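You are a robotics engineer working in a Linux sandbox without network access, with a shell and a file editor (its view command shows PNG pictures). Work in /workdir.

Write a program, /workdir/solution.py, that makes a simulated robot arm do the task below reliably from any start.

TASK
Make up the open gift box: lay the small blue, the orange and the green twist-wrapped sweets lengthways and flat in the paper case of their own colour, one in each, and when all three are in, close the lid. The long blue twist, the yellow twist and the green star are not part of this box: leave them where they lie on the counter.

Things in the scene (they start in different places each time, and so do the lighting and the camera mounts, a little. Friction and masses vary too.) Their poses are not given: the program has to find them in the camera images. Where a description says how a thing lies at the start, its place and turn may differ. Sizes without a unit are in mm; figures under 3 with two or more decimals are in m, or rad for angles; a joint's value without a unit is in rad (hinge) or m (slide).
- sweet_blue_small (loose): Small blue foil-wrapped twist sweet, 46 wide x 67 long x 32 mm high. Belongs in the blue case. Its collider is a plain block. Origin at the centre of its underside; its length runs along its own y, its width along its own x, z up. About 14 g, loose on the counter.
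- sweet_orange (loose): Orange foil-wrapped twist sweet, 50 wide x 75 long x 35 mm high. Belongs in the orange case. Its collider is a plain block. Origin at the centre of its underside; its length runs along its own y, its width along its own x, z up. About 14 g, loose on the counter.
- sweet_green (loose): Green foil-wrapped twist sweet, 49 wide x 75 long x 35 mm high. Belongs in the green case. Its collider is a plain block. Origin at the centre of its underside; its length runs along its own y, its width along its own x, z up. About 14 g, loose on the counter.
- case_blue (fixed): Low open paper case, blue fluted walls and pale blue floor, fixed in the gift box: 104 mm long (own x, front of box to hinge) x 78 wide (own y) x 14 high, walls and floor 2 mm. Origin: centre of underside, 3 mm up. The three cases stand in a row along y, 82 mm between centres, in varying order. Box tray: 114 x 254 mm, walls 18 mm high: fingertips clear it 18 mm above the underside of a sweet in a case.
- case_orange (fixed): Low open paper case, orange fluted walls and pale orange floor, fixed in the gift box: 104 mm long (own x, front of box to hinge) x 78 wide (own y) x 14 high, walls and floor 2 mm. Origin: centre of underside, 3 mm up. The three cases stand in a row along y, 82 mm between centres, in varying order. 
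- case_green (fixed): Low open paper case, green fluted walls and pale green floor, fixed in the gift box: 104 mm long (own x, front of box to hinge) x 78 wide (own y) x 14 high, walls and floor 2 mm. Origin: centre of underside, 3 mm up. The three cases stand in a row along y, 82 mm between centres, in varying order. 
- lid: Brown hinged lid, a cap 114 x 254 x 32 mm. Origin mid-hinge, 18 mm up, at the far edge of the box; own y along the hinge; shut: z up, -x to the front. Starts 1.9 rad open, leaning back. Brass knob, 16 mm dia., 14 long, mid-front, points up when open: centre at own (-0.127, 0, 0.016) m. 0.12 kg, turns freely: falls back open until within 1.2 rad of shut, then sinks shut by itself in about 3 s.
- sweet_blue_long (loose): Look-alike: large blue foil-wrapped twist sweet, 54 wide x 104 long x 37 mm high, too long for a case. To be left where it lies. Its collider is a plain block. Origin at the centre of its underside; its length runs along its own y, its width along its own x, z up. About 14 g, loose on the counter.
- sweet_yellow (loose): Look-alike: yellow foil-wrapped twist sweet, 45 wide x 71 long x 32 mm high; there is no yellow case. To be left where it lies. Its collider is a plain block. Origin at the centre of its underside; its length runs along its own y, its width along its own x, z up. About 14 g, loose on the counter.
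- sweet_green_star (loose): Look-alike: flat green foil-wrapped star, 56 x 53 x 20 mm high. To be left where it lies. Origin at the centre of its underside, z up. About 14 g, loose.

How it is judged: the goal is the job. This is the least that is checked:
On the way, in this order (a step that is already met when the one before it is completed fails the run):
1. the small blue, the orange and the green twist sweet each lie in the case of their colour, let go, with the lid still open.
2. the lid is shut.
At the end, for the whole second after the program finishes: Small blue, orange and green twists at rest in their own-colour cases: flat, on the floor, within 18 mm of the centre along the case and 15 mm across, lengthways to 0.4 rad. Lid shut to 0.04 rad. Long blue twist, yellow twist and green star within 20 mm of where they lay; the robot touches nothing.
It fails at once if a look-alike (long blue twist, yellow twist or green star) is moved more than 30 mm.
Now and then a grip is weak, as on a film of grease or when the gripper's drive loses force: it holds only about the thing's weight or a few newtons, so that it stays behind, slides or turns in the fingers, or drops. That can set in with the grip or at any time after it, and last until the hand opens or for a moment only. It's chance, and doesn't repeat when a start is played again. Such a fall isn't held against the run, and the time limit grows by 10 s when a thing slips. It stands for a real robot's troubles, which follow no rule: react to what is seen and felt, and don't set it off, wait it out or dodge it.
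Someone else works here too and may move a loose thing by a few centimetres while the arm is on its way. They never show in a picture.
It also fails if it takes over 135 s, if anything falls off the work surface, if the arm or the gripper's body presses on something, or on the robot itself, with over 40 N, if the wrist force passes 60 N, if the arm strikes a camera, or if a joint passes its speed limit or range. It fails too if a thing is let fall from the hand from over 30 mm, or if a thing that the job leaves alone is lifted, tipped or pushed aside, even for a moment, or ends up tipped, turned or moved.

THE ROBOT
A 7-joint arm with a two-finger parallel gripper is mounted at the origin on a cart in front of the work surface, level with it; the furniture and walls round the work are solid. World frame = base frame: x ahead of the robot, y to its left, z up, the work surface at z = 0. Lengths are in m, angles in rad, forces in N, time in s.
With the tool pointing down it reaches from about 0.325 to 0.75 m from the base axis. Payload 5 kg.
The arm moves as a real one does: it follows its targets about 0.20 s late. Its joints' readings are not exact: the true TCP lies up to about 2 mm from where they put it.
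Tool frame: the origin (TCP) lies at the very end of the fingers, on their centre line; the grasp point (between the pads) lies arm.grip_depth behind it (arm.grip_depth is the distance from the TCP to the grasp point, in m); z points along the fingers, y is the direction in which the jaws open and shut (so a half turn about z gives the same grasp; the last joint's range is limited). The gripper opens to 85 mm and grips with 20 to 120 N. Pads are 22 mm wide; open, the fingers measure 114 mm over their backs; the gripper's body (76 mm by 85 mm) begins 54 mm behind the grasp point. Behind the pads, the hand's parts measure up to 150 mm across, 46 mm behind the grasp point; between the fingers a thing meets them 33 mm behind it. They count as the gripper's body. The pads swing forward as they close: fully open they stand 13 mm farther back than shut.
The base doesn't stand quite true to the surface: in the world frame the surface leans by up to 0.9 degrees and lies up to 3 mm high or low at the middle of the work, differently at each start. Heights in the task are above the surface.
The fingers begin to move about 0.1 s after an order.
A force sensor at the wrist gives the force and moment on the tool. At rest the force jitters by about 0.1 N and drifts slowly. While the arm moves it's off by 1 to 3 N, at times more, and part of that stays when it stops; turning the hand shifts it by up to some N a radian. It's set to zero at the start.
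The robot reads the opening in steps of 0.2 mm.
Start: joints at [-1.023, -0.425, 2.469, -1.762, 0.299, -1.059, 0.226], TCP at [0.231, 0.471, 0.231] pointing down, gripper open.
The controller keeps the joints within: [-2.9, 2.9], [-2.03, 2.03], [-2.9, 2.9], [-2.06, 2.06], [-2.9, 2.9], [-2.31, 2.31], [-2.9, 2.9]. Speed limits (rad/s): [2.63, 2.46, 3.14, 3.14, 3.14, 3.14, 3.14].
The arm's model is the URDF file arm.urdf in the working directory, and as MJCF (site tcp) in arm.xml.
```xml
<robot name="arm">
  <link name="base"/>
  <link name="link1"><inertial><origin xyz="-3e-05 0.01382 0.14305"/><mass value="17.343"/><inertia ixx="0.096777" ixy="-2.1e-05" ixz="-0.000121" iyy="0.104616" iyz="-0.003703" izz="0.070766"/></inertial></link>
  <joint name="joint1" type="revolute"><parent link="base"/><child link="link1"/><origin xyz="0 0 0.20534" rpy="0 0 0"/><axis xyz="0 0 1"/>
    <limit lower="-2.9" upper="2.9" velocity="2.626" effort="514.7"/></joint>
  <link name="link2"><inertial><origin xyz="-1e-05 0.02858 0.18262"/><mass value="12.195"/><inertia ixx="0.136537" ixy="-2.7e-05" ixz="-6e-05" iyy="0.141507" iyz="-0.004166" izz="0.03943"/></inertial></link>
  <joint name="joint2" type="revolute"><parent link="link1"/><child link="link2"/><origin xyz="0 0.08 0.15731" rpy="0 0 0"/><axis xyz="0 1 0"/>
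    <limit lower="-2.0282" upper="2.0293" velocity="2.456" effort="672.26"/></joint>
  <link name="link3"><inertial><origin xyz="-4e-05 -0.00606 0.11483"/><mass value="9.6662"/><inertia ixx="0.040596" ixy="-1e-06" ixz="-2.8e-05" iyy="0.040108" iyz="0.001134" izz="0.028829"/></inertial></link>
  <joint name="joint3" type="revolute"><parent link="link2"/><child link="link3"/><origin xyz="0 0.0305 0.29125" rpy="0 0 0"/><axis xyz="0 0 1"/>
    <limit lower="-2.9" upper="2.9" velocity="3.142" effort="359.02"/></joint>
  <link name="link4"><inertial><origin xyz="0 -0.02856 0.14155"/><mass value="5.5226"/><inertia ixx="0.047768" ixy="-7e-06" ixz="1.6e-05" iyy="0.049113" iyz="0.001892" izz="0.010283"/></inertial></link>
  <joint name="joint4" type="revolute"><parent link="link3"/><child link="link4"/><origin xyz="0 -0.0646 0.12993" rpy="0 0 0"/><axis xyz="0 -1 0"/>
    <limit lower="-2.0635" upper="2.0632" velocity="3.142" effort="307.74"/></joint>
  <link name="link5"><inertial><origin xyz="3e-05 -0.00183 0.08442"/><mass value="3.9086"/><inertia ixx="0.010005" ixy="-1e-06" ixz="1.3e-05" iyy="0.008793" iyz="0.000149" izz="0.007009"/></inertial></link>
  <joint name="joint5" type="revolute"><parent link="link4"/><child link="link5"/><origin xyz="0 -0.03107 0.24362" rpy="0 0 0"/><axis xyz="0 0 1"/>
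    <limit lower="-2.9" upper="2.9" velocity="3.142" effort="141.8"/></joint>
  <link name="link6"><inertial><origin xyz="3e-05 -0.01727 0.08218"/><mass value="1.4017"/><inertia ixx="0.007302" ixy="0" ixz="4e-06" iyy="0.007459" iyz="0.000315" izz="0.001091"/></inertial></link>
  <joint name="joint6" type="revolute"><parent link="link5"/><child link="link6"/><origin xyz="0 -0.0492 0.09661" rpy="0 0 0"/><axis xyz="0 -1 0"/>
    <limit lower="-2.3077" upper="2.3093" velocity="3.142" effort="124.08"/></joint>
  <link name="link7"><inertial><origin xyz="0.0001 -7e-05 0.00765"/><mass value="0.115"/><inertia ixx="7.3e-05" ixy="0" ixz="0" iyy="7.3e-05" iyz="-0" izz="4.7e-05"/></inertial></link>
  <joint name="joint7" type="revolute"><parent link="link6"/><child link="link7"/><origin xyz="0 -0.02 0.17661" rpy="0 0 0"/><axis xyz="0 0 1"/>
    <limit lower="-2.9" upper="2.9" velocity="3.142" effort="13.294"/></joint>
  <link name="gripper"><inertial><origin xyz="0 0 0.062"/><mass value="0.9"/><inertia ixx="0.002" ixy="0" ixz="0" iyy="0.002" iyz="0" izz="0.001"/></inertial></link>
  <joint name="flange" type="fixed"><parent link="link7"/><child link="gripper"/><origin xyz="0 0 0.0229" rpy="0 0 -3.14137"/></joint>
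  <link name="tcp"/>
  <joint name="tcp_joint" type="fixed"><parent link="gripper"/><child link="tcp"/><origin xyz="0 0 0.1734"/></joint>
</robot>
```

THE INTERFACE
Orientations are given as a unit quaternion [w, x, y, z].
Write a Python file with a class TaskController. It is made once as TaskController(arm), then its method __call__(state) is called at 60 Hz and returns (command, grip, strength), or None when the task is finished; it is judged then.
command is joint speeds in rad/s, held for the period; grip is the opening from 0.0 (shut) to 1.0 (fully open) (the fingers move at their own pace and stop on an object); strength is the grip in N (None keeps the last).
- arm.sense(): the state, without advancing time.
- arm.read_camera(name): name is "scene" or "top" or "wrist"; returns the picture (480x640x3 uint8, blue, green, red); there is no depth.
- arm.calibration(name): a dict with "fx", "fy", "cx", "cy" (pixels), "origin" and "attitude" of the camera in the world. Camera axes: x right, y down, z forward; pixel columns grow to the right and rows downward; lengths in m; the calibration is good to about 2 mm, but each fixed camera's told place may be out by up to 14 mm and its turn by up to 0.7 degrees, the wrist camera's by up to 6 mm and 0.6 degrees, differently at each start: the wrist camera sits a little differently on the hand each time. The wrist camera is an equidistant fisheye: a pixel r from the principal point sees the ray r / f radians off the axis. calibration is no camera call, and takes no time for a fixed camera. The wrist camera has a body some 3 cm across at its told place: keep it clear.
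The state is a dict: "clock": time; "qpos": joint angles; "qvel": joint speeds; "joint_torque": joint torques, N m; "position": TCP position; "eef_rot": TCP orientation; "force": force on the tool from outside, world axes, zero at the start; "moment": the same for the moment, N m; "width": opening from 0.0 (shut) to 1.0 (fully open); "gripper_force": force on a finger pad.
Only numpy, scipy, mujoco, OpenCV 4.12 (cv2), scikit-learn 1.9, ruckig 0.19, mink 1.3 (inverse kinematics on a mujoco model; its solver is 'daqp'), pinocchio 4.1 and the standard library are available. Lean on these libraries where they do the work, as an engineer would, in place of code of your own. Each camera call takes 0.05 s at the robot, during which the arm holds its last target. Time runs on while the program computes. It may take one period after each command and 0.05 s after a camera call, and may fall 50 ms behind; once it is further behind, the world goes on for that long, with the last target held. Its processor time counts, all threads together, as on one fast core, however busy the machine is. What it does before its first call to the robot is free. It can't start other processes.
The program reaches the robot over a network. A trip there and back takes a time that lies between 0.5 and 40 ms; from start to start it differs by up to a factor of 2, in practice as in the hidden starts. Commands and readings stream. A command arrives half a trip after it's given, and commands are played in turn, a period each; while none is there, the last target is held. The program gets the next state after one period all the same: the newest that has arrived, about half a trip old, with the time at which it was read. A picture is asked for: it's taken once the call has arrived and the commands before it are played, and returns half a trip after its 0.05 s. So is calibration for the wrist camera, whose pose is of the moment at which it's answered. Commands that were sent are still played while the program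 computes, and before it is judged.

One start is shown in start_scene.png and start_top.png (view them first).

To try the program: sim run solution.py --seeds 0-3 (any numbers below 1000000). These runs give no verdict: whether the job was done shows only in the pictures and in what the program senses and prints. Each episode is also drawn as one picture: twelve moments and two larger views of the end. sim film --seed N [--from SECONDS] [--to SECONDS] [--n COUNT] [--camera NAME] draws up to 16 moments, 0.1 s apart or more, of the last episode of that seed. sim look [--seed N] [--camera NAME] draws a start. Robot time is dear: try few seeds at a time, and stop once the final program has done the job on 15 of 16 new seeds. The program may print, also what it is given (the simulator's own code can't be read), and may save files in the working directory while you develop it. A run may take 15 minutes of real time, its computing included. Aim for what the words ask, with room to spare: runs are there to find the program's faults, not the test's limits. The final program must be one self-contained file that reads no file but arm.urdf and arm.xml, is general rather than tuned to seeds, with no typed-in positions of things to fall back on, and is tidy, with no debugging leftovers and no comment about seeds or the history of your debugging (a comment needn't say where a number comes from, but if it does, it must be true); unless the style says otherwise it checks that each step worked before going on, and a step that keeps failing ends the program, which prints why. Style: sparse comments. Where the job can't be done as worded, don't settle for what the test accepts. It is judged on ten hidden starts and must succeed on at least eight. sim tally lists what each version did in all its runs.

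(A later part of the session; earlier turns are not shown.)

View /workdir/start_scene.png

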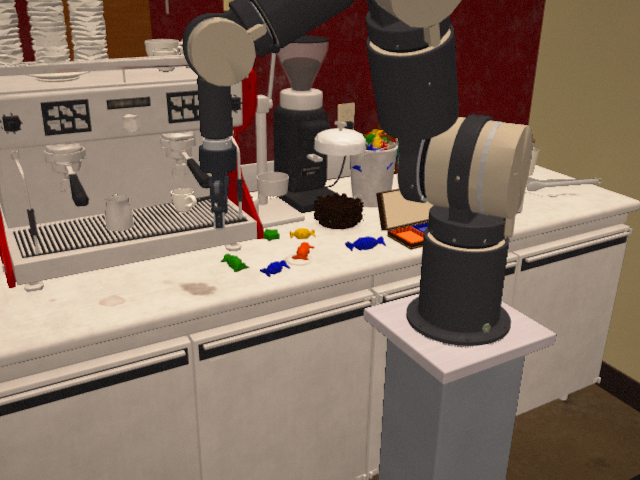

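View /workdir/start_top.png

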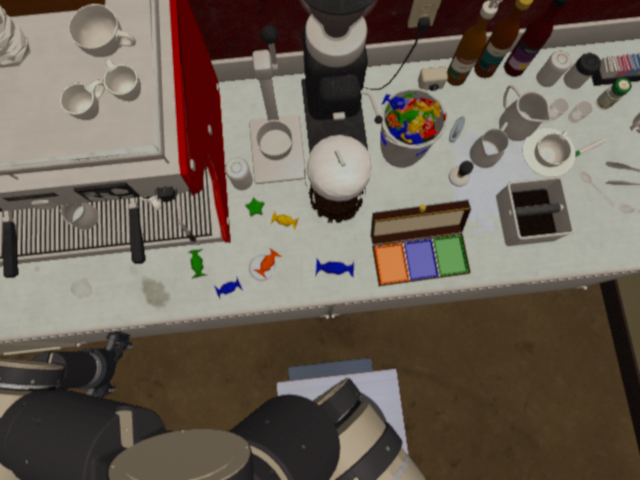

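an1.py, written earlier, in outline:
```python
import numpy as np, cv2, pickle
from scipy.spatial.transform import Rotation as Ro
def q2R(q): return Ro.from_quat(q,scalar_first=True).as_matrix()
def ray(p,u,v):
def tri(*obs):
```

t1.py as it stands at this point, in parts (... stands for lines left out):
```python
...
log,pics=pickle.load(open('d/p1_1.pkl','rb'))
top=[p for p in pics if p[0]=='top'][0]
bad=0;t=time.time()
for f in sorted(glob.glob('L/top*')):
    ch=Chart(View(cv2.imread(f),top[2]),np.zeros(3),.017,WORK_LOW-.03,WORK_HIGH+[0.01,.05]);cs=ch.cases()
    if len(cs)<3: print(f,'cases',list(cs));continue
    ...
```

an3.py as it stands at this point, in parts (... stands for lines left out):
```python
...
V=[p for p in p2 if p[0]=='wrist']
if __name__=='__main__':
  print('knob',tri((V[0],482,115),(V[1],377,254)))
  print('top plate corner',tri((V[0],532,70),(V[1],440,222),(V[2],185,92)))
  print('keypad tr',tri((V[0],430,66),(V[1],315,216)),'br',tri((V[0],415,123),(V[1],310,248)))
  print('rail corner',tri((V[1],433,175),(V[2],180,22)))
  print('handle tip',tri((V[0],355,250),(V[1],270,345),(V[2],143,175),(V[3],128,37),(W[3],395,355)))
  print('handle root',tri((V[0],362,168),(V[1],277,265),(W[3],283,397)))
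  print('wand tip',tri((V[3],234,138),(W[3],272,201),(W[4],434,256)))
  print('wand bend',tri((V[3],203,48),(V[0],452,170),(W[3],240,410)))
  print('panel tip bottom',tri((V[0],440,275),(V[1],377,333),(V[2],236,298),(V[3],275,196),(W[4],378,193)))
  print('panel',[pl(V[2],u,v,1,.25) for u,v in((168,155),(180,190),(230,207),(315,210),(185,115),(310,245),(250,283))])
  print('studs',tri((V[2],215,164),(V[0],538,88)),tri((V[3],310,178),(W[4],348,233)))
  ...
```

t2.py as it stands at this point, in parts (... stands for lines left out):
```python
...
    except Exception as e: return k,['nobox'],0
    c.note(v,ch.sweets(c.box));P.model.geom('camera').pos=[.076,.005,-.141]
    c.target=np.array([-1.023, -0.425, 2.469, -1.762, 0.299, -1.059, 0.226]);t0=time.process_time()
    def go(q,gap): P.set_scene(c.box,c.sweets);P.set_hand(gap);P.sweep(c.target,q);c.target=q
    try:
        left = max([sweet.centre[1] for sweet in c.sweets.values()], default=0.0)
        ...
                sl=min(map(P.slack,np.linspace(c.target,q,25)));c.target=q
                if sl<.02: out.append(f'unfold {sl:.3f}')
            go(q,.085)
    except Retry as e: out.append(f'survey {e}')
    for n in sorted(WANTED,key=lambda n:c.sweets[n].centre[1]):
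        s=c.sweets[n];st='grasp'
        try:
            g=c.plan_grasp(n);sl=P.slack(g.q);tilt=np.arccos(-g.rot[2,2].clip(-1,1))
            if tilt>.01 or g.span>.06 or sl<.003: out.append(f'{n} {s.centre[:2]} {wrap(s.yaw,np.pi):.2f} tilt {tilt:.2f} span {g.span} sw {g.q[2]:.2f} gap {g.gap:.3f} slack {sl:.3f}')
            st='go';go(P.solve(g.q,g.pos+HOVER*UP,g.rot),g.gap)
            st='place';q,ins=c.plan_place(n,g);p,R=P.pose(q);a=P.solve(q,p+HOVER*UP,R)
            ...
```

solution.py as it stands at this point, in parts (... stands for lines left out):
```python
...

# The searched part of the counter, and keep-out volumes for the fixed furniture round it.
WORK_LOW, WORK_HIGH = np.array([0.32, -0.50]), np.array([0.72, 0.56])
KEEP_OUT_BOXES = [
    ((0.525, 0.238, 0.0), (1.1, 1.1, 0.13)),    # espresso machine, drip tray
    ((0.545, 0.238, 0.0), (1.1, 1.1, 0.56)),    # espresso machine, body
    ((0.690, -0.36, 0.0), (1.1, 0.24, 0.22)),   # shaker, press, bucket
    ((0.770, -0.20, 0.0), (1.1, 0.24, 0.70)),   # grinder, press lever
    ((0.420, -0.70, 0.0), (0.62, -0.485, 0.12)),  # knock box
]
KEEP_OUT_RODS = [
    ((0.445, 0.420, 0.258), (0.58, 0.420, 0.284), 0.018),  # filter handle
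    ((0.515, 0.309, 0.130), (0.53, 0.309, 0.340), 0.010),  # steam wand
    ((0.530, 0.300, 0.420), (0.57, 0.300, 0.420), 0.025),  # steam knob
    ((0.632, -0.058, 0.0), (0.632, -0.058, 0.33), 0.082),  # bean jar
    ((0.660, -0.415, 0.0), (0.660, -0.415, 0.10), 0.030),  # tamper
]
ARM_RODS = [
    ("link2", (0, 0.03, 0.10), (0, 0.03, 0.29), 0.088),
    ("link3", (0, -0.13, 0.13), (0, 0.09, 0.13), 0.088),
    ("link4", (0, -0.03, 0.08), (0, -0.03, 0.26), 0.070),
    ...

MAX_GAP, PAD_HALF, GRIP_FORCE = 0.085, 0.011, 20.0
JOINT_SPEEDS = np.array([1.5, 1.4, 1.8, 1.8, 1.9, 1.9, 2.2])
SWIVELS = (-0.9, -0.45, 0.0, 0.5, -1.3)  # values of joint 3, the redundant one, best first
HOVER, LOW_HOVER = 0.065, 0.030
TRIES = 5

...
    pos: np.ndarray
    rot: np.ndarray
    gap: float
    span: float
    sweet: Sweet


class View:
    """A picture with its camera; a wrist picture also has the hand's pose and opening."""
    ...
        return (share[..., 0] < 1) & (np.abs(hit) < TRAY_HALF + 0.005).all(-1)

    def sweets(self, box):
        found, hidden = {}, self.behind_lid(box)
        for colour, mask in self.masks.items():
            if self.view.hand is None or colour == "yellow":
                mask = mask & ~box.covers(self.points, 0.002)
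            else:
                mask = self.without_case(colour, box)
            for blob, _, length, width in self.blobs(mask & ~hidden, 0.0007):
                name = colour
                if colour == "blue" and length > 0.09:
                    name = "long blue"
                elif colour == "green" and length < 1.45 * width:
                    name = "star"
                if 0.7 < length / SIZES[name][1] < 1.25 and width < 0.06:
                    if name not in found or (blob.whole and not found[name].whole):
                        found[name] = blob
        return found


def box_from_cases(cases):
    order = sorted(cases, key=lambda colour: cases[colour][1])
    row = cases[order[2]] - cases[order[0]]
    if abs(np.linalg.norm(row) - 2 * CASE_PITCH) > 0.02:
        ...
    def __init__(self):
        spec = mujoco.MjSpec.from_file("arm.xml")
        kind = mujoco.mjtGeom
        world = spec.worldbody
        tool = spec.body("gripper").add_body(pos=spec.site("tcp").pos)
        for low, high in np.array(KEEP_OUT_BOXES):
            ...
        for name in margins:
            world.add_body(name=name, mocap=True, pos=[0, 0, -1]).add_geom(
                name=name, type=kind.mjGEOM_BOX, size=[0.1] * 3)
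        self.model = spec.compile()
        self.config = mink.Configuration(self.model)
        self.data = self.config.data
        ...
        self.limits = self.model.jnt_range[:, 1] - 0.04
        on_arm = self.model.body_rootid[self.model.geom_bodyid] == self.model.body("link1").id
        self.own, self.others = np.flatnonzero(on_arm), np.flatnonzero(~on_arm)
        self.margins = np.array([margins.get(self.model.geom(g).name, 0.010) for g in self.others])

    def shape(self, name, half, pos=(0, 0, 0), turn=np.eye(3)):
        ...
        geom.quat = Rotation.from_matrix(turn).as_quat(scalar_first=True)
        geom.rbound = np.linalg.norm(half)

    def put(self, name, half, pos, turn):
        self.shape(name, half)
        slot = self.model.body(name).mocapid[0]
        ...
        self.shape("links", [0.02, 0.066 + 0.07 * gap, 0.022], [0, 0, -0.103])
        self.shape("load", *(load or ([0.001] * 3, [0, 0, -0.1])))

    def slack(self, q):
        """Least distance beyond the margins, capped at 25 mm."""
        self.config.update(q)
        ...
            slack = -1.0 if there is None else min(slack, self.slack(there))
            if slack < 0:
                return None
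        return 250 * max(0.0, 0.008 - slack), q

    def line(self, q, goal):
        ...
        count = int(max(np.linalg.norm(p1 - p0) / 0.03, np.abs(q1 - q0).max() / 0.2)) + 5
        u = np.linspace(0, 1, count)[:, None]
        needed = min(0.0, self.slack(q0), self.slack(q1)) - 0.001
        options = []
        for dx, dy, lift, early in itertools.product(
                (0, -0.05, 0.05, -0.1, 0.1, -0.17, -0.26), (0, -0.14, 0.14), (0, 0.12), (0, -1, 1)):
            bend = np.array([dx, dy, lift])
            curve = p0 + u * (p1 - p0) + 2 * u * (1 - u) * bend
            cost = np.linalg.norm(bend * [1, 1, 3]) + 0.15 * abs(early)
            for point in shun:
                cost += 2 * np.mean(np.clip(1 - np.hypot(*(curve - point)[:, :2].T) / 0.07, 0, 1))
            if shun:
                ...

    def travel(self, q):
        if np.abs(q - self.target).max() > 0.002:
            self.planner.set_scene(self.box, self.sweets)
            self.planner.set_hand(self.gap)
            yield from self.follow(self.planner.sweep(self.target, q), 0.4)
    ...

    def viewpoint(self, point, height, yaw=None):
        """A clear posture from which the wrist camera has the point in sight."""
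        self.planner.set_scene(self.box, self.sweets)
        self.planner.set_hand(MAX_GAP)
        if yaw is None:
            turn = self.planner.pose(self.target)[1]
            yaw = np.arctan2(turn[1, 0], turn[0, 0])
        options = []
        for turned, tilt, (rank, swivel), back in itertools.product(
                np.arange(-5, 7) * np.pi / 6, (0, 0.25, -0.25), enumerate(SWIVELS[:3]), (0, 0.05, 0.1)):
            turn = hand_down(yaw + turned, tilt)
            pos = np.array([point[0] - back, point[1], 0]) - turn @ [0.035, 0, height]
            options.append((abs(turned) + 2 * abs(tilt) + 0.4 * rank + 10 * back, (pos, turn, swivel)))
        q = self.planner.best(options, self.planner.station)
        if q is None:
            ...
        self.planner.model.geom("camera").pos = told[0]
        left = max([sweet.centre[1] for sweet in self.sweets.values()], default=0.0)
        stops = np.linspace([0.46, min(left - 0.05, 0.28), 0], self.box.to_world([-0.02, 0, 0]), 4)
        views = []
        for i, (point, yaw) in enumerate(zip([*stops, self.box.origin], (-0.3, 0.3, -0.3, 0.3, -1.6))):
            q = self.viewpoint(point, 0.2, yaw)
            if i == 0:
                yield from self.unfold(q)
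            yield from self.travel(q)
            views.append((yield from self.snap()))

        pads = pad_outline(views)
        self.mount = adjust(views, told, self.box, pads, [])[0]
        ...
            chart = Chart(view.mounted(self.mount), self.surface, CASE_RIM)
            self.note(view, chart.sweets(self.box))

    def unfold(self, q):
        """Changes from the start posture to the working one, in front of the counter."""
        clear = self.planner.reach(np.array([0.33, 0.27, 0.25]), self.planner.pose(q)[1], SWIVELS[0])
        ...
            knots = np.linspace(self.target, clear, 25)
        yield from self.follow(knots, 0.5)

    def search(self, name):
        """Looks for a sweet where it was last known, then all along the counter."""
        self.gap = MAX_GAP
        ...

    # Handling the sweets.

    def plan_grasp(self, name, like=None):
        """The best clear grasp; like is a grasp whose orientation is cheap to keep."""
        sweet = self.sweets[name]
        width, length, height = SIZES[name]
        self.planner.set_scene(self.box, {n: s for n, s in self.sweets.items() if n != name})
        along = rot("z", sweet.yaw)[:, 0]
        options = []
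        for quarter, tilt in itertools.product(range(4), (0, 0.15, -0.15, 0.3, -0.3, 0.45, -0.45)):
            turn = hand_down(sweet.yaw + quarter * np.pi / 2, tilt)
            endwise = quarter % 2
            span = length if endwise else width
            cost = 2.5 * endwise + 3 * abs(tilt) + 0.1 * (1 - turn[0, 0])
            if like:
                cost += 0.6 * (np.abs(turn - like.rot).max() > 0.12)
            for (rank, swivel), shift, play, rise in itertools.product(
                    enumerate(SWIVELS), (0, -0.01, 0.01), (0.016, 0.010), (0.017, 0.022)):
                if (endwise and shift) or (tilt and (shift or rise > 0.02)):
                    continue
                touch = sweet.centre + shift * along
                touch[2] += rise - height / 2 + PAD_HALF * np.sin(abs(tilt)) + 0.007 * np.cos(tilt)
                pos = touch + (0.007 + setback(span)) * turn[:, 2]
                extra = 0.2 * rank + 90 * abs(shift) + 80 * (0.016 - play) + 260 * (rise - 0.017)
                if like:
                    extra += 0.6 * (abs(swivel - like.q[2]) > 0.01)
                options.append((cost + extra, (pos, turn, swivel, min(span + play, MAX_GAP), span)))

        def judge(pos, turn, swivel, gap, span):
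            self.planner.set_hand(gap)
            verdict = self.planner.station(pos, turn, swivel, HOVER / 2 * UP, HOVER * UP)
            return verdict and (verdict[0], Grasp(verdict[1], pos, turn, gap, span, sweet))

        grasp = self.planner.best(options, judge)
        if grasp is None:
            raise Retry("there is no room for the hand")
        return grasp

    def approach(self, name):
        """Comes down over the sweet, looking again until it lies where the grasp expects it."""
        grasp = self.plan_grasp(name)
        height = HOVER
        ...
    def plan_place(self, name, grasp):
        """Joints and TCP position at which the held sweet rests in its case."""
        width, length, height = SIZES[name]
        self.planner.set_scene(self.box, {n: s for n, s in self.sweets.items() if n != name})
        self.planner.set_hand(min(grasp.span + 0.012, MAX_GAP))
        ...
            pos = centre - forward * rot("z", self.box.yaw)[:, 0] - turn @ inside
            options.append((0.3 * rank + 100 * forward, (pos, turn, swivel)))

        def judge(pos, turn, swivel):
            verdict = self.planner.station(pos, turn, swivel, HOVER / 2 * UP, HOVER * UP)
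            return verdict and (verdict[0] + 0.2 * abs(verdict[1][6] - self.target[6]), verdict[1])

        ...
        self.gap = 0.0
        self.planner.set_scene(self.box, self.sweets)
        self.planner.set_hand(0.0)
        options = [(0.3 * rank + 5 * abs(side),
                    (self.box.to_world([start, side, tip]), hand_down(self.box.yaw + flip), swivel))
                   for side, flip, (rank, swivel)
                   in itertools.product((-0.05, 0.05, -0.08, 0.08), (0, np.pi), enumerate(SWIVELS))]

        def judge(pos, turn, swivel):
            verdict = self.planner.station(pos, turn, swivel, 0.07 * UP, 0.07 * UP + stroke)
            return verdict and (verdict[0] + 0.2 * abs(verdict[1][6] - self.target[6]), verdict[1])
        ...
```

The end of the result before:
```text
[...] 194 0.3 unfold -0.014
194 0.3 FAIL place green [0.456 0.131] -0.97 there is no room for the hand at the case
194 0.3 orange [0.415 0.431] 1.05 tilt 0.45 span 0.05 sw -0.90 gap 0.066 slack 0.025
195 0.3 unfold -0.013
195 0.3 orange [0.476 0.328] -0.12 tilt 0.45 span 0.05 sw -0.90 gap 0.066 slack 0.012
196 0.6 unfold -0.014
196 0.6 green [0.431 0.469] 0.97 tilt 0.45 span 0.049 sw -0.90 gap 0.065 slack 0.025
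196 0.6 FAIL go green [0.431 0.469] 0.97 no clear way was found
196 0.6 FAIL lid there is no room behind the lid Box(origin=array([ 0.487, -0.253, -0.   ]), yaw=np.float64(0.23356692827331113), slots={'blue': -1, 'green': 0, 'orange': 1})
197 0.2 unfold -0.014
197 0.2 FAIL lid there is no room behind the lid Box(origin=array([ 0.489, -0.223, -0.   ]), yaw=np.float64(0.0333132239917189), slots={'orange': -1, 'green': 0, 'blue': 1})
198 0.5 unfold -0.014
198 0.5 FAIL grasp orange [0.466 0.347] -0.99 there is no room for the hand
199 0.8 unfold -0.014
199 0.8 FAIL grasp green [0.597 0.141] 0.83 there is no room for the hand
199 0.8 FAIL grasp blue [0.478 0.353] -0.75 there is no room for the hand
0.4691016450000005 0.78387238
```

```bash
cd /workdir; cat > t3.py <<'E'
from solution import *
import collections
P=Planner();P.model.geom('camera').pos=[.076,.005,-.141];rng=np.random.default_rng(0)
C=collections.Counter();N=0
for i in range(3000):
    b=Box(np.array([.5,-.25,0]),rng.uniform(-.3,.3),{});P.set_scene(b,{'blue':Sweet(np.array([.45,.1,.016]),rng.uniform(0,3))});P.set_hand(.065)
    q=P.reach(np.array([rng.uniform(.4,.55),rng.uniform(-.35,.4),rng.uniform(.02,.08)]),hand_down(rng.uniform(-2,2),rng.choice([0,.3])),-.9)
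    if q is None: continue
    P.config.update(q);N+=1
    for a in P.own:
        for o in P.others:
            g=mujoco.mj_geomDistance(P.model,P.data,a,o,.035,None)
            if abs(g)<1e-9:
                C[(P.model.geom_type[a],P.model.geom_type[o],round(mujoco.mj_geomDistance(P.model,P.data,o,a,.035,None),2))]+=1
print(N,C)
E
python t3.py
cat > an5.py <<'E'
exec(open('t1.py').read().replace("sorted(glob.glob('L/top*'))","[]").replace('print(','(lambda *a:0)('))
import an1,an3
from an1 import *
from an3 import V
for p in W+V:
    R=from_quat(p[3]['eef_rot']);p[2]['origin']=p[3]['position']+R@m[0];p[2]['attitude']=Rotation.from_matrix(R@m[1]).as_quat(scalar_first=True)
s=s-[.0015,0,0]
def T3(*o):
    p=tri(*o);return p+[s[1]*p[2],s[2]*p[2],-(s[0]+p[:2]@s[1:])]
print('knob',T3((V[0],482,115),(V[1],377,254)))
print('top plate corner',T3((V[0],532,70),(V[1],440,222),(V[2],185,92)))
print('keypad br',T3((V[0],415,123),(V[1],310,248)))
print('handle tip',T3((V[0],355,250),(V[1],270,345),(V[2],143,175),(V[3],128,37),(W[3],395,355)))
print('handle root',T3((V[0],362,168),(V[1],277,265),(W[3],283,397)))
print('wand tip',T3((V[3],234,138),(W[3],272,201),(W[4],434,256)))
print('wand bend',T3((V[3],203,48),(V[0],452,170),(W[3],240,410)))
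print('panel tip bottom',T3((V[0],440,275),(V[1],377,333),(V[2],236,298),(V[3],275,196),(W[4],378,193)))
print('stud',T3((V[3],310,178),(W[4],348,233)))
print('jar knob',T3((V[4],186,55),(V[1],586,255),(W[5],238,385)))
# overlay of the keep-outs
import importlib,solution
ims=[]
for p in (V[0],V[2],V[3],V[4],W[2],W[3],W[4],W[5],W[6]):
    v=View(p[1],p[2],(0,0));im=p[1].copy()
    def draw(P):
        P=P+np.c_[-s[1]*P[:,2],-s[2]*P[:,2],s[0]+P[:,:2]@s[1:]];cv2.polylines(im,[v.project(P).astype('i4')],False,(255,0,255))
    for lo,hi in solution.KEEP_OUT_BOXES:
        c=np.array(list(itertools.product(*zip(lo,hi))))
        for a,b in itertools.combinations(c,2):
            if (a!=b).sum()==1: draw(np.linspace(a,b,20))
    for a,e,r in solution.KEEP_OUT_RODS:
        a,e=np.array(a),np.array(e);ax=(e-a)/np.linalg.norm(e-a);u=np.cross(ax,[0,1,0]);u/=np.linalg.norm(u);t=np.linspace(0,6.28,40)[:,None];ring=r*(np.cos(t)*u+np.sin(t)*np.cross(ax,u))
        for k in (0,.5,1): draw(a+k*(e-a)+ring)
    ims.append(im)
cv2.imwrite('m.png',np.vstack([np.hstack(ims[i:i+3]) for i in (0,3,6)]))
E
python an5.py
```

View /workdir/m.png

```text
2958 Counter({(np.int32(6), np.int32(6), 0.0): 332})
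knob [0.5519 0.3063 0.4186]
top plate corner [0.5672 0.2731 0.494 ]
keypad br [0.5633 0.3743 0.3831]
handle tip [0.4616 0.4222 0.2534]
handle root [0.5787 0.4223 0.2732]
wand tip [0.5157 0.3133 0.1263]
wand bend [0.5336 0.3117 0.3178]
panel tip bottom [0.5285 0.247  0.0547]
stud [0.5797 0.2392 0.0813]
jar knob [ 0.626  -0.0539  0.3186]
```

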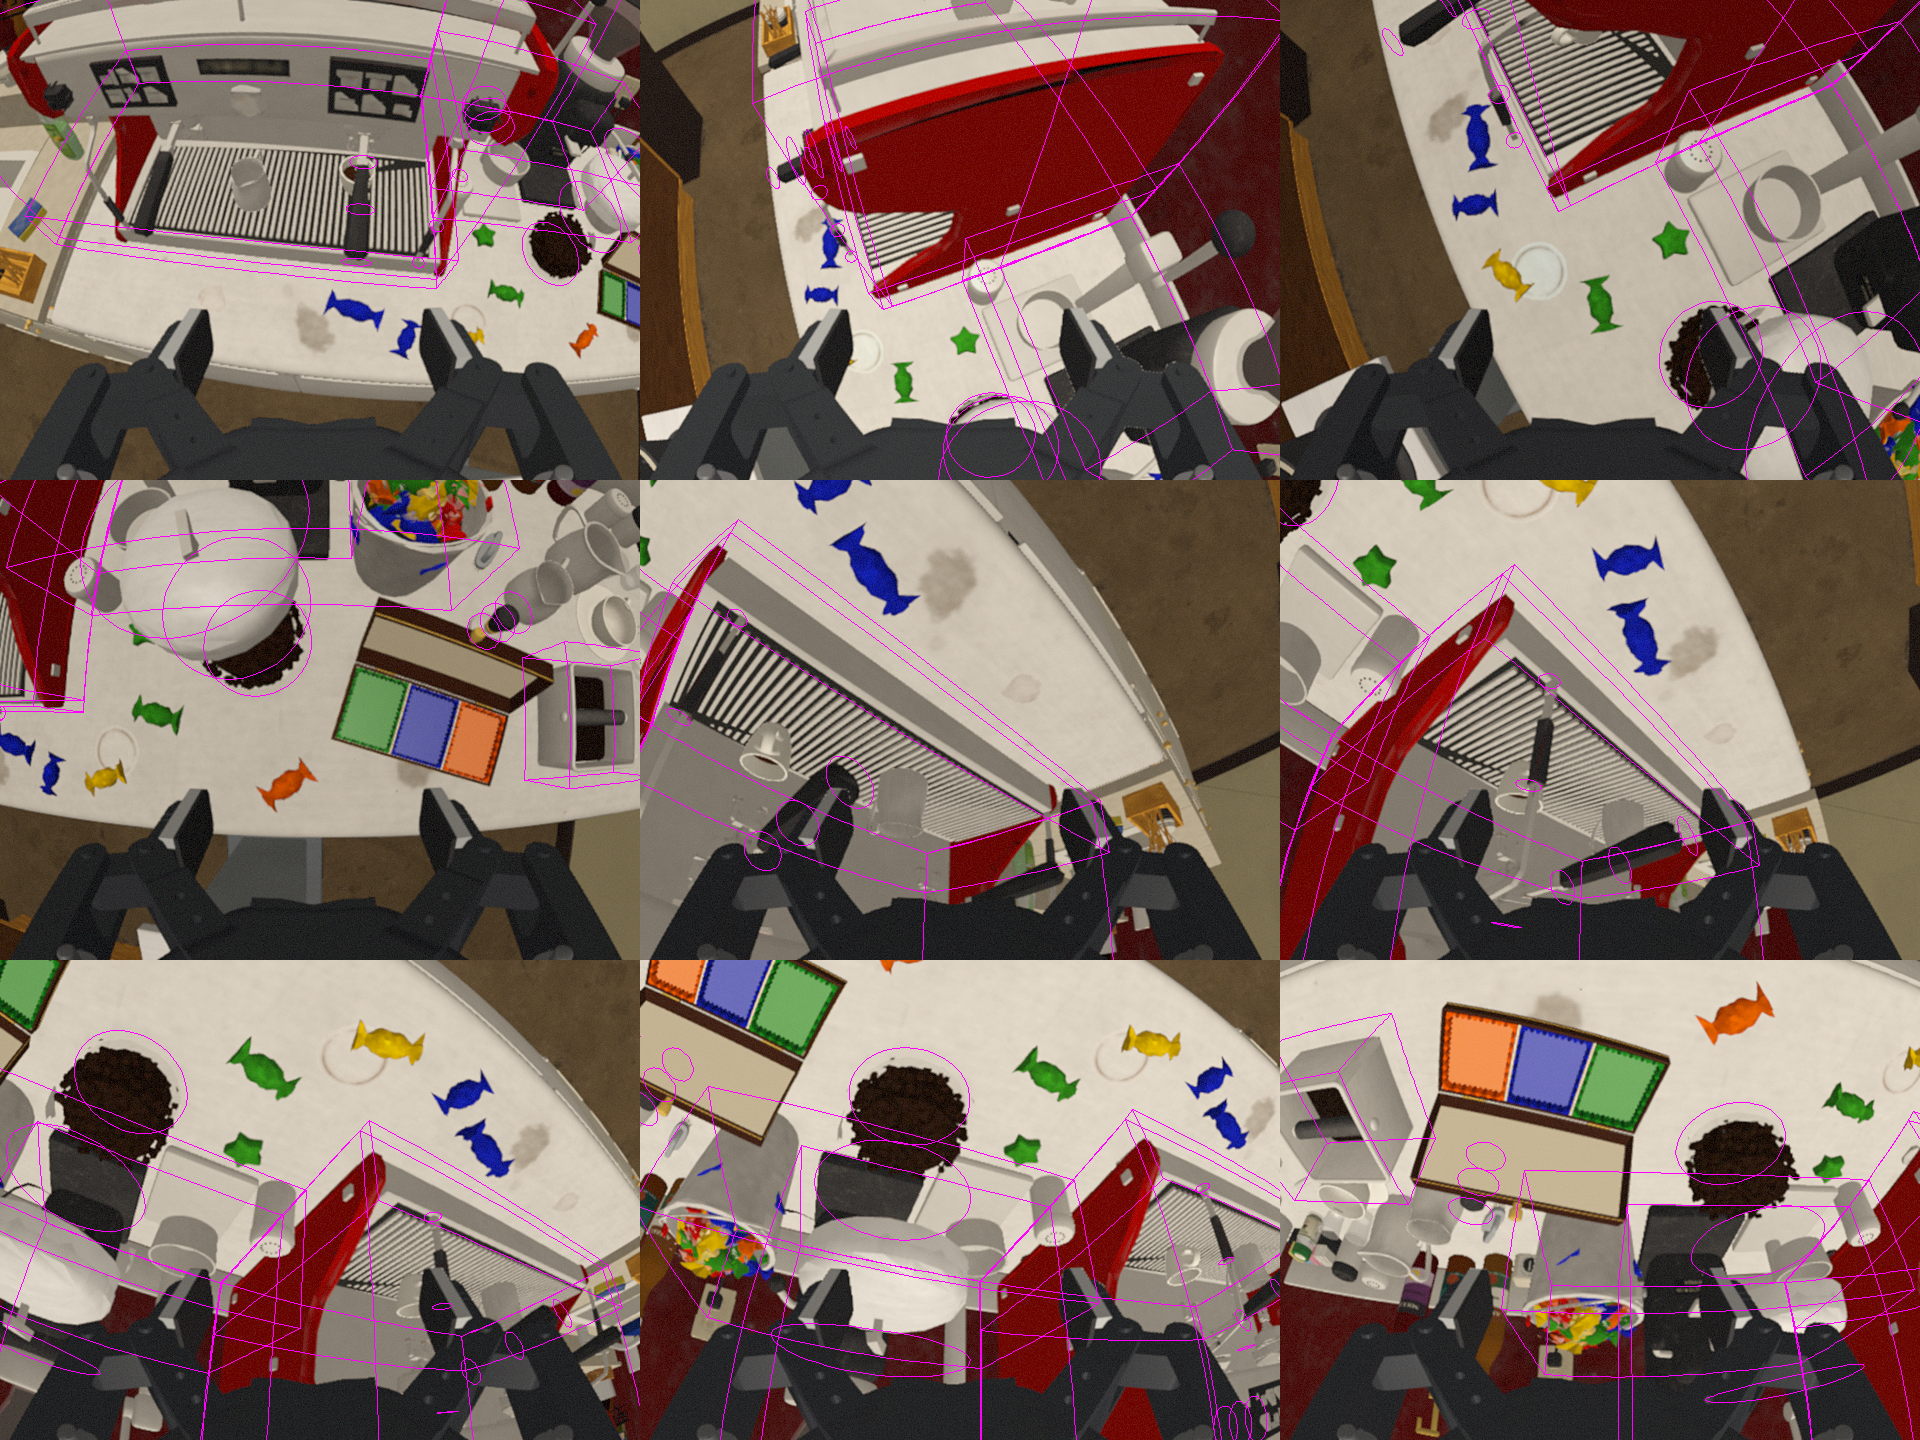

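```bash
cd /workdir; cat > ed.py <<'E'
s=open('solution.py').read()
def R(a,b):
    global s
    assert s.count(a)==1,(s.count(a),a)
    s=s.replace(a,b)
def B(a,b,new):
    global s
    i=s.index(a);j=s.index(b,i);s=s[:i]+new+s[j:]
def W(): open('solution.py','w').write(s)
E
python - <<'E'
from ed import *
B('KEEP_OUT_BOXES = [','ARM_RODS','''KEEP_OUT_BOXES = [
    ((0.529, 0.243, 0.0), (1.1, 1.1, 0.12)),  # espresso machine, drip tray
    ((0.552, 0.243, 0.0), (1.1, 1.1, 0.56)),  # espresso machine, body
    ((0.695, 0.020, 0.0), (1.1, 0.24, 0.14)),  # shaker and press
    ((0.770, -0.20, 0.0), (1.1, 0.24, 0.70)),  # grinder and press lever
    ((0.420, -0.70, 0.0), (0.62, -0.485, 0.12)),  # knock box
]
KEEP_OUT_RODS = [
    ((0.448, 0.422, 0.251), (0.58, 0.422, 0.274), 0.018),  # filter handle
    ((0.516, 0.313, 0.120), (0.533, 0.312, 0.34), 0.009),  # steam wand
    ((0.535, 0.306, 0.419), (0.57, 0.306, 0.419), 0.024),  # steam knob
    ((0.635, -0.058, 0.0), (0.635, -0.058, 0.33), 0.084),  # bean jar
    ((0.770, -0.270, 0.0), (0.770, -0.270, 0.24), 0.090),  # bucket
    ((0.660, -0.415, 0.0), (0.660, -0.415, 0.10), 0.030),  # tamper
]
''')
R('SWIVELS = (-0.9, -0.45, 0.0, 0.5, -1.3)  # values of joint 3, the redundant one, best first','''SWIVELS = (-0.9, -0.45, 0.0, 0.5, -1.3, 1.0)  # values of joint 3, the redundant one, best first
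TILTS = (0.0, 0.15, -0.15, 0.3, -0.3, 0.45, -0.45, 0.6, -0.6, 0.75, -0.75)''')
R('''    span: float
    sweet: Sweet
''','''    span: float
    sweet: Sweet
    style: tuple
''')
B('''        world = spec.worldbody''','''        self.model = spec.compile()''','''        margins = {"room": 0.006, "tray": 0.001, "lid": 0.004, **dict.fromkeys(SIZES, 0.003)}
        for name in margins:
            spec.worldbody.add_body(name=name, mocap=True)

        # Meshes, because mj_geomDistance is not reliable between two boxes.
        def block(body, low, high):
            mesh = spec.add_mesh(name=f"block{len(spec.meshes)}",
                                 uservert=np.ravel(list(itertools.product(*zip(low, high)))))
            spec.body(body).add_geom(type=kind.mjGEOM_MESH, meshname=mesh.name)

        for low, high in KEEP_OUT_BOXES:
            block("room", low, high)
        for name, (width, length, height) in SIZES.items():
            half = np.array([length, width, height]) / 2
            block(name, -half, half)
        block("tray", [*-TRAY_HALF, 0], [*TRAY_HALF, TRAY_TOP])
        front, end, wall = -2 * TRAY_HALF[0], TRAY_HALF[1], 0.005
        block("lid", [front, -end, LID_THICK - wall], [0, end, LID_THICK])
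        for x in (front, -wall):
            block("lid", [x, -end, 0], [x + wall, end, LID_THICK])
        for y in (-end, end - wall):
            block("lid", [front, y, 0], [0, y + wall, LID_THICK])
        block("lid", KNOB - 0.008, KNOB + 0.008)
        for body, start, stop, radius in [("room", *rod) for rod in KEEP_OUT_RODS] + ARM_RODS:
            spec.body(body).add_geom(type=kind.mjGEOM_CYLINDER, fromto=[*start, *stop],
                                     size=[radius, 0, 0], mass=0)
        tool = spec.body("gripper").add_body(pos=spec.site("tcp").pos)
        tool.add_geom(name="camera", size=[0.021, 0, 0], pos=[0.01] * 3)
        for name in ("pad-1", "pad1", "knuckle-1", "knuckle1", "inner links", "outer links", "load"):
            tool.add_geom(name=name, type=kind.mjGEOM_BOX, size=[0.07] * 3, pos=[0.01] * 3,
                          euler=[0.1, 0, 0])
''')
R('''np.array([margins.get(self.model.geom(g).name, 0.010) for g in self.others])''','''[margins[self.model.body(b).name] for b in self.model.geom_bodyid[self.others]]''')
B('    def put(self','    def slack(','''    def put(self, name, pos, turn):
        slot = self.model.body(name).mocapid[0]
        self.data.mocap_pos[slot] = pos
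        self.data.mocap_quat[slot] = Rotation.from_matrix(turn).as_quat(scalar_first=True)

    def set_scene(self, surface, box, sweets, without=None):
        self.put("room", surface[0] * UP, rot("xy", [surface[2], -surface[1]]))
        self.put("tray", box.origin, rot("z", box.yaw))
        self.put("lid", box.on_lid(np.zeros(3), 0), rot("yz", [LID_OPEN, box.yaw]))
        for name in SIZES:
            sweet = sweets[name] if name in sweets and name != without else Sweet(-UP, 0.0)
            self.put(name, sweet.centre, rot("z", sweet.yaw))

    def set_hand(self, gap, load=None):
        """load is the half size, place and turn of a held sweet in the tool frame."""
        tip = -setback(gap)
        for side in (-1, 1):
            self.shape(f"pad{side}", [PAD_HALF, 0.0073, 0.019],
                       [0, side * (gap / 2 + 0.0073), tip - 0.019])
            self.shape(f"knuckle{side}", [0.015, 0.0163, 0.016],
                       [0, side * (gap / 2 + 0.0163), tip - 0.054])
        self.shape("inner links", [0.02, gap / 2 + 0.014, 0.02], [0, 0, -0.07])
        self.shape("outer links", [0.015, 0.065 + 0.06 * gap, 0.02], [0, 0, -0.1])
        self.shape("load", *(load or ([0.001] * 3, [0, 0, -0.1])))

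''')
R("return 250 * max(0.0, 0.008 - slack), q","return 200 * max(0.0, 0.010 - slack), q")
import ed
ed.s=ed.s.replace("set_scene(self.box, self.sweets)","set_scene(self.surface, self.box, self.sweets)").replace("set_scene(self.box, {n: s for n, s in self.sweets.items() if n != name})","set_scene(self.surface, self.box, self.sweets, name)")
B('    def plan_grasp(','    def approach(','''    def plan_grasp(self, name, like=None):
        """The best clear grasp, or one in the style of like if that is still clear."""
        sweet = self.sweets[name]
        width, length, height = SIZES[name]
        self.planner.set_scene(self.surface, self.box, self.sweets, name)
        if like:
            sweet = replace(sweet, yaw=like.sweet.yaw + wrap(sweet.yaw - like.sweet.yaw, np.pi))

        def judge(*style):
            quarter, tilt, swivel, shift, play, rise = style
            turn = hand_down(sweet.yaw + quarter * np.pi / 2, tilt)
            span = length if quarter % 2 else width
            gap = min(span + play, MAX_GAP)
            touch = sweet.centre + shift * hand_down(sweet.yaw + quarter * np.pi / 2)[:, 0]
            touch[2] += rise - height / 2 + 0.5 * PAD_HALF * np.sin(abs(tilt)) + 0.007 * np.cos(tilt)
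            pos = touch + (0.007 + setback(span)) * turn[:, 2]
            self.planner.set_hand(gap)
            verdict = self.planner.station(pos, turn, swivel, HOVER / 2 * UP, HOVER * UP)
            return verdict and (verdict[0], Grasp(verdict[1], pos, turn, gap, span, sweet, style))

        verdict = like and judge(*like.style)
        if verdict:
            return verdict[1]
        options = []
        for quarter, tilt, (rank, swivel), shift, play, rise in itertools.product(
                range(4), TILTS, enumerate(SWIVELS), (0, -0.012, 0.012), (0.016, 0.010), (0.017, 0.022)):
            if shift * tilt < 0 or (tilt and rise > 0.02) or (quarter % 2 and play < 0.016):
                continue
            cost = (2 * (quarter % 2) + 3 * abs(tilt) + 0.15 * rank + 70 * abs(shift)
                    + 80 * (0.016 - play) + 260 * (rise - 0.017)
                    - 0.1 * np.cos(sweet.yaw + quarter * np.pi / 2))
            options.append((cost, (quarter, tilt, swivel, shift, play, rise)))
        grasp = self.planner.best(options, judge)
        if grasp is None:
            raise Retry("there is no room for the hand")
        return grasp

''')
R('''        for i, (point, yaw) in enumerate(zip([*stops, self.box.origin], (-0.3, 0.3, -0.3, 0.3, -1.6))):
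            q = self.viewpoint(point, 0.2, yaw)
            if i == 0:
                yield from self.unfold(q)
            yield from self.travel(q)
            views.append((yield from self.snap()))
''','''        for point, yaw in zip([*stops, self.box.origin], (0.3, -0.3, 0.3, -0.3, -1.6)):
            yield from self.travel(self.viewpoint(point, 0.2, yaw))
            views.append((yield from self.snap()))
''')
R('''        views = []
''','''        ready = self.planner.reach(READY, hand_down(0.3), SWIVELS[0])
        yield from self.follow(np.linspace(self.target, ready, 12), 0.5)
        views = []
''')
B('    def unfold(','    def search(','')
R('HOVER, LOW_HOVER =','READY = np.array([0.32, 0.24, 0.22])  # in front of the counter, for changing to the working posture\nHOVER, LOW_HOVER =')
B('''            for blob, _, length, width in self.blobs(mask &''','''def box_from_cases''','''            for blob, _, length, width in self.blobs(mask & ~hidden, 0.0007):
                name = colour
                if colour == "blue" and length > 0.09:
                    name = "long blue"
                elif colour == "green" and length < 1.45 * width:
                    name = "star"
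                misfit = abs(length / SIZES[name][1] - 1) + 5 * max(0.0, width - 0.04)
                if misfit < 0.4:
                    found.append((not blob.whole, misfit, name, blob))
        found.sort(key=lambda entry: entry[:2], reverse=True)
        return {name: blob for _, _, name, blob in found}


''')
R("found, hidden = {}, self.behind_lid(box)","found, hidden = [], self.behind_lid(box) | (self.bgr.min(-1) > 0.75)")
B('''        options = [(0.3 * rank + 5 * abs(side),''','''        def judge(pos, turn, swivel):
            verdict = self.planner.station(pos, turn, swivel, 0.07''','''        options = []
        for side, yaw, (rank, swivel) in itertools.product(
                (-0.05, 0.05, -0.08, 0.08), (0, np.pi, np.pi / 2, -np.pi / 2), enumerate(SWIVELS)):
            pose = self.box.to_world([start, side, tip]), hand_down(self.box.yaw + yaw)
            options.append((0.3 * rank + 5 * abs(side) + abs(np.sin(yaw)), (*pose, swivel)))

''')
W()
s=open('t2.py').read()
s=s.replace("P.set_scene(c.box","P.set_scene(c.surface,c.box")
i=s.index("        for i, (point");j=s.index("    except Retry as e: out.append(f'survey")
s=s[:i]+"""        q=P.reach(READY,hand_down(.3),-.9);P.set_scene(c.surface,c.box,c.sweets);P.set_hand(.085);sl=min(map(P.slack,np.linspace(c.target,q,25)));c.target=q
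        if sl<.02: out.append(f'unfold {sl:.3f}')
        for point, yaw in zip([*stops, c.box.origin], (0.3, -0.3, 0.3, -0.3, -1.6)): go(c.viewpoint(point,.2,yaw),.085)
"""+s[j:]
s=s.replace("if tilt>.01 or g.span>.06 or sl<.003:","if tilt>.5 or g.span>.06 or sl<.003:")
open('t2.py','w').write(s)
E
sed -i 's/P.set_scene(b,/P.set_scene(np.zeros(3),b,/' t3.py; python t3.py; python t1.py | grep L/; OMP_NUM_THREADS=1 OPENBLAS_NUM_THREADS=1 python t2.py
```

```text
2958 Counter({(np.int32(6), np.int32(7), 0.0): 336, (np.int32(5), np.int32(5), 0.0): 1})
100 1.0 FAIL grasp orange [0.529 0.207] 0.38 there is no room for the hand
100 1.0 FAIL lid there is no room behind the lid Box(origin=array([ 0.498, -0.315, -0.   ]), yaw=np.float64(-0.2701491321725219), slots={'orange': -1, 'blue': 0, 'green': 1})
102 1.7 FAIL grasp orange [0.621 0.212] -0.36 there is no room for the hand
102 1.7 green [0.463 0.309] -1.32 tilt 0.45 span 0.075 sw -0.90 gap 0.085 slack 0.025
104 1.1 FAIL grasp blue [0.499 0.332] 1.08 there is no room for the hand
105 0.5 orange [0.458 0.283] -0.87 tilt 0.75 span 0.05 sw -0.90 gap 0.066 slack 0.022
106 0.4 blue [0.46  0.031] -0.37 tilt 0.00 span 0.067 sw -0.90 gap 0.083 slack 0.023
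106 0.4 FAIL place green [0.449 0.129] 1.39 there is no room for the hand at the case
106 0.4 FAIL lid there is no room behind the lid Box(origin=array([ 0.498, -0.351, -0.   ]), yaw=np.float64(-0.03167066998457963), slots={'green': -1, 'blue': 0, 'orange': 1})
107 1.2 green [0.488 0.446] 1.21 tilt 0.60 span 0.075 sw -0.45 gap 0.085 slack 0.004
108 0.3 FAIL carry green [0.533 0.094] -0.06 no clear way was found
109 0.9 orange [0.492 0.335] 1.41 tilt 0.60 span 0.075 sw -0.90 gap 0.085 slack 0.011
111 0.8 FAIL go orange [0.439 0.444] 1.40 no clear way was found
113 0.7 FAIL place orange [ 0.44  -0.078] -0.78 there is no room for the hand at the case
113 0.7 blue [0.503 0.204] -0.87 tilt 0.30 span 0.067 sw -0.45 gap 0.083 slack 0.011
114 1.0 green [0.486 0.323] 1.30 tilt 0.60 span 0.075 sw -0.90 gap 0.085 slack 0.006
115 0.4 FAIL lid there is no room behind the lid Box(origin=array([ 0.478, -0.24 , -0.   ]), yaw=np.float64(0.1783952854286493), slots={'green': -1, 'orange': 0, 'blue': 1})
116 1.2 green [0.502 0.29 ] -1.42 tilt 0.75 span 0.075 sw -0.45 gap 0.085 slack 0.003
116 1.2 FAIL go green [0.502 0.29 ] -1.42 no clear way was found
118 1.1 FAIL grasp orange [0.598 0.209] -0.64 there is no room for the hand
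121 0.4 FAIL go blue [0.56  0.097] 0.22 no clear way was found
122 0.4 FAIL lid there is no room behind the lid Box(origin=array([ 0.512, -0.294, -0.   ]), yaw=np.float64(-0.1830462622979033), slots={'green': -1, 'orange': 0, 'blue': 1})
123 0.3 FAIL go green [0.608 0.131] 1.21 no clear way was found
124 0.5 orange [0.468 0.199] -0.91 tilt 0.00 span 0.05 sw -0.45 gap 0.066 slack 0.000
124 0.5 FAIL lid there is no room behind the lid Box(origin=array([ 0.483, -0.232, -0.   ]), yaw=np.float64(0.1415844368272193), slots={'orange': -1, 'green': 0, 'blue': 1})
125 0.8 orange [0.6   0.086] 0.66 tilt 0.00 span 0.075 sw 1.00 gap 0.085 slack 0.015
126 0.5 orange [ 0.472 -0.036] 0.71 tilt 0.00 span 0.075 sw -0.45 gap 0.085 slack 0.016
127 0.3 FAIL place green [ 0.463 -0.003] 0.20 there is no room for the hand at the case
130 1.3 FAIL grasp orange [0.625 0.168] -1.28 there is no room for the hand
130 1.3 green [0.453 0.399] -1.04 tilt 0.60 span 0.049 sw -0.45 gap 0.065 slack 0.018
133 0.6 orange [0.464 0.466] 0.36 tilt 0.75 span 0.05 sw -0.90 gap 0.066 slack 0.025
133 0.6 FAIL lid there is no room behind the lid Box(origin=array([ 0.493, -0.248, -0.   ]), yaw=np.float64(0.044124835946790696), slots={'orange': -1, 'blue': 0, 'green': 1})
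134 0.4 FAIL lid there is no room behind the lid Box(origin=array([ 0.495, -0.251, -0.   ]), yaw=np.float64(0.14584773547282448), slots={'blue': -1, 'green': 0, 'orange': 1})
135 1.1 FAIL grasp orange [0.633 0.148] 1.28 there is no room for the hand
136 0.8 green [0.519 0.212] -0.84 tilt 0.45 span 0.075 sw -0.90 gap 0.085 slack 0.010
136 0.8 FAIL place green [0.519 0.212] -0.84 there is no room for the hand at the case
136 0.8 FAIL lid there is no room behind the lid Box(origin=array([ 0.479, -0.321, -0.   ]), yaw=np.float64(-0.08358854831862741), slots={'orange': -1, 'blue': 0, 'green': 1})
139 0.4 orange [0.49  0.005] 0.90 tilt 0.45 span 0.05 sw -0.90 gap 0.060 slack -0.000
140 0.4 FAIL carry green [0.546 0.132] 0.03 no clear way was found
140 0.4 FAIL go blue [0.492 0.232] 1.08 no clear way was found
141 0.9 blue [0.637 0.129] 1.35 tilt 0.30 span 0.067 sw 0.50 gap 0.083 slack 0.011
141 0.9 FAIL carry blue [0.637 0.129] 1.35 no clear way was found
144 1.0 FAIL grasp orange [0.491 0.361] 0.73 there is no room for the hand
144 1.0 FAIL lid there is no room behind the lid Box(origin=array([ 0.507, -0.298, -0.   ]), yaw=np.float64(-0.25741418895134843), slots={'green': -1, 'orange': 0, 'blue': 1})
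145 1.5 FAIL grasp blue [0.615 0.201] -0.77 there is no room for the hand
145 1.5 orange [0.463 0.34 ] -1.53 tilt 0.15 span 0.075 sw -0.45 gap 0.085 slack 0.014
145 1.5 FAIL lid there is no room behind the lid Box(origin=array([ 0.522, -0.316, -0.   ]), yaw=np.float64(-0.18782418872530862), slots={'green': -1, 'blue': 0, 'orange': 1})
147 1.8 FAIL grasp orange [0.614 0.205] 0.02 there is no room for the hand
147 1.8 blue [0.483 0.269] 0.82 tilt 0.45 span 0.046 sw -0.90 gap 0.056 slack -0.001
147 1.8 FAIL lid there is no room behind the lid Box(origin=array([ 0.494, -0.228, -0.   ]), yaw=np.float64(0.029597158850614903), slots={'orange': -1, 'green': 0, 'blue': 1})
148 1.1 FAIL grasp orange [0.491 0.257] -0.54 there is no room for the hand
152 0.3 FAIL place green [0.515 0.126] -0.40 there is no room for the hand at the case
153 0.4 FAIL lid there is no room behind the lid Box(origin=array([ 0.491, -0.245, -0.   ]), yaw=np.float64(0.20404892015815698), slots={'green': -1, 'orange': 0, 'blue': 1})
154 2.0 FAIL grasp orange [0.586 0.179] 0.39 there is no room for the hand
154 2.0 green [0.501 0.337] 1.48 tilt 0.75 span 0.075 sw -0.90 gap 0.085 slack 0.006
154 2.0 FAIL place green [0.501 0.337] 1.48 there is no room for the hand at the case
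155 1.2 orange [0.462 0.403] -1.33 tilt 0.75 span 0.05 sw -0.90 gap 0.060 slack -0.008
157 1.1 FAIL grasp green [0.596 0.194] -0.76 there is no room for the hand
158 0.8 orange [0.524 0.191] -0.29 tilt 0.15 span 0.075 sw 0.50 gap 0.085 slack 0.012
158 0.8 FAIL lid there is no room behind the lid Box(origin=array([ 0.491, -0.229, -0.   ]), yaw=np.float64(0.04676141444716197), slots={'blue': -1, 'green': 0, 'orange': 1})
163 0.4 green [0.558 0.084] 0.46 tilt 0.00 span 0.049 sw -0.45 gap 0.065 slack 0.002
165 1.0 green [0.523 0.222] -1.10 tilt 0.60 span 0.075 sw -0.90 gap 0.085 slack 0.006
166 1.2 green [0.603 0.099] 0.06 tilt 0.00 span 0.049 sw 1.00 gap 0.065 slack 0.001
170 0.5 green [0.445 0.395] -0.85 tilt 0.60 span 0.049 sw -0.90 gap 0.065 slack 0.025
170 0.5 FAIL lid there is no room behind the lid Box(origin=array([ 0.483, -0.214, -0.   ]), yaw=np.float64(0.261882673278433), slots={'blue': -1, 'green': 0, 'orange': 1})
171 0.9 blue [0.474 0.355] 1.17 tilt 0.60 span 0.067 sw -0.90 gap 0.083 slack 0.018
173 0.6 green [0.479 0.349] -0.62 tilt 0.75 span 0.049 sw -0.90 gap 0.065 slack 0.008
173 0.6 FAIL place green [0.479 0.349] -0.62 there is no room for the hand at the case
175 0.9 orange [0.48  0.331] 1.57 tilt 0.45 span 0.075 sw -0.45 gap 0.085 slack 0.011
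176 1.2 orange [0.576 0.092] -0.35 tilt 0.00 span 0.075 sw 1.00 gap 0.085 slack 0.021
176 1.2 green [0.473 0.329] -0.86 tilt 0.75 span 0.049 sw -0.45 gap 0.065 slack 0.000
177 1.0 FAIL place blue [0.471 0.05 ] 0.66 there is no room for the hand at the case
177 1.0 green [0.511 0.256] -0.89 tilt 0.75 span 0.075 sw -0.45 gap 0.085 slack 0.006
177 1.0 FAIL place green [0.511 0.256] -0.89 there is no room for the hand at the case
177 1.0 FAIL lid there is no room behind the lid Box(origin=array([ 0.484, -0.329, -0.   ]), yaw=np.float64(0.0020669112282448673), slots={'blue': -1, 'green': 0, 'orange': 1})
179 1.0 FAIL grasp orange [0.488 0.328] -0.74 there is no room for the hand
180 0.7 blue [0.552 0.054] 0.84 tilt 0.00 span 0.067 sw -0.90 gap 0.083 slack 0.006
182 1.0 orange [0.482 0.337] 1.56 tilt 0.45 span 0.075 sw -0.45 gap 0.085 slack 0.019
183 0.4 FAIL carry blue [0.535 0.134] 0.28 no clear way was found
184 0.8 green [0.483 0.301] 0.68 tilt 0.60 span 0.049 sw -0.90 gap 0.065 slack -0.001
185 0.2 FAIL place blue [0.461 0.329] -0.43 there is no room for the hand at the case
186 0.8 blue [0.464 0.308] 1.52 tilt 0.30 span 0.067 sw -0.45 gap 0.083 slack 0.009
187 1.0 FAIL place orange [0.47  0.105] 1.02 there is no room for the hand at the case
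187 1.0 FAIL grasp green [0.536 0.225] 0.18 there is no room for the hand
189 0.4 FAIL place green [0.446 0.165] -0.51 there is no room for the hand at the case
189 0.4 orange [0.475 0.317] -0.54 tilt 0.60 span 0.05 sw -0.90 gap 0.066 slack 0.014
190 0.5 blue [ 0.491 -0.021] 1.24 tilt 0.00 span 0.067 sw 0.00 gap 0.083 slack 0.014
191 0.9 orange [0.528 0.201] -0.74 tilt 0.45 span 0.075 sw -0.90 gap 0.085 slack 0.017
192 1.1 FAIL grasp green [0.48 0.28] -0.78 there is no room for the hand
193 0.6 green [0.44  0.337] 1.40 tilt 0.00 span 0.075 sw -0.90 gap 0.085 slack 0.016
196 0.6 FAIL carry green [0.431 0.469] 0.97 no clear way was found
196 0.6 FAIL lid there is no room behind the lid Box(origin=array([ 0.487, -0.253, -0.   ]), yaw=np.float64(0.23356692827331113), slots={'blue': -1, 'green': 0, 'orange': 1})
197 0.2 FAIL lid there is no room behind the lid Box(origin=array([ 0.489, -0.223, -0.   ]), yaw=np.float64(0.0333132239917189), slots={'orange': -1, 'green': 0, 'blue': 1})
198 0.8 orange [0.466 0.347] -0.99 tilt 0.75 span 0.05 sw -0.90 gap 0.066 slack 0.004
198 0.8 FAIL place orange [0.466 0.347] -0.99 there is no room for the hand at the case
198 0.8 FAIL lid there is no room behind the lid Box(origin=array([ 0.484, -0.221, -0.   ]), yaw=np.float64(0.022335231015269005), slots={'blue': -1, 'green': 0, 'orange': 1})
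199 1.4 blue [0.478 0.352] -0.73 tilt 0.75 span 0.046 sw -0.90 gap 0.062 slack 0.007
0.49987536999999993 1.972755899
```

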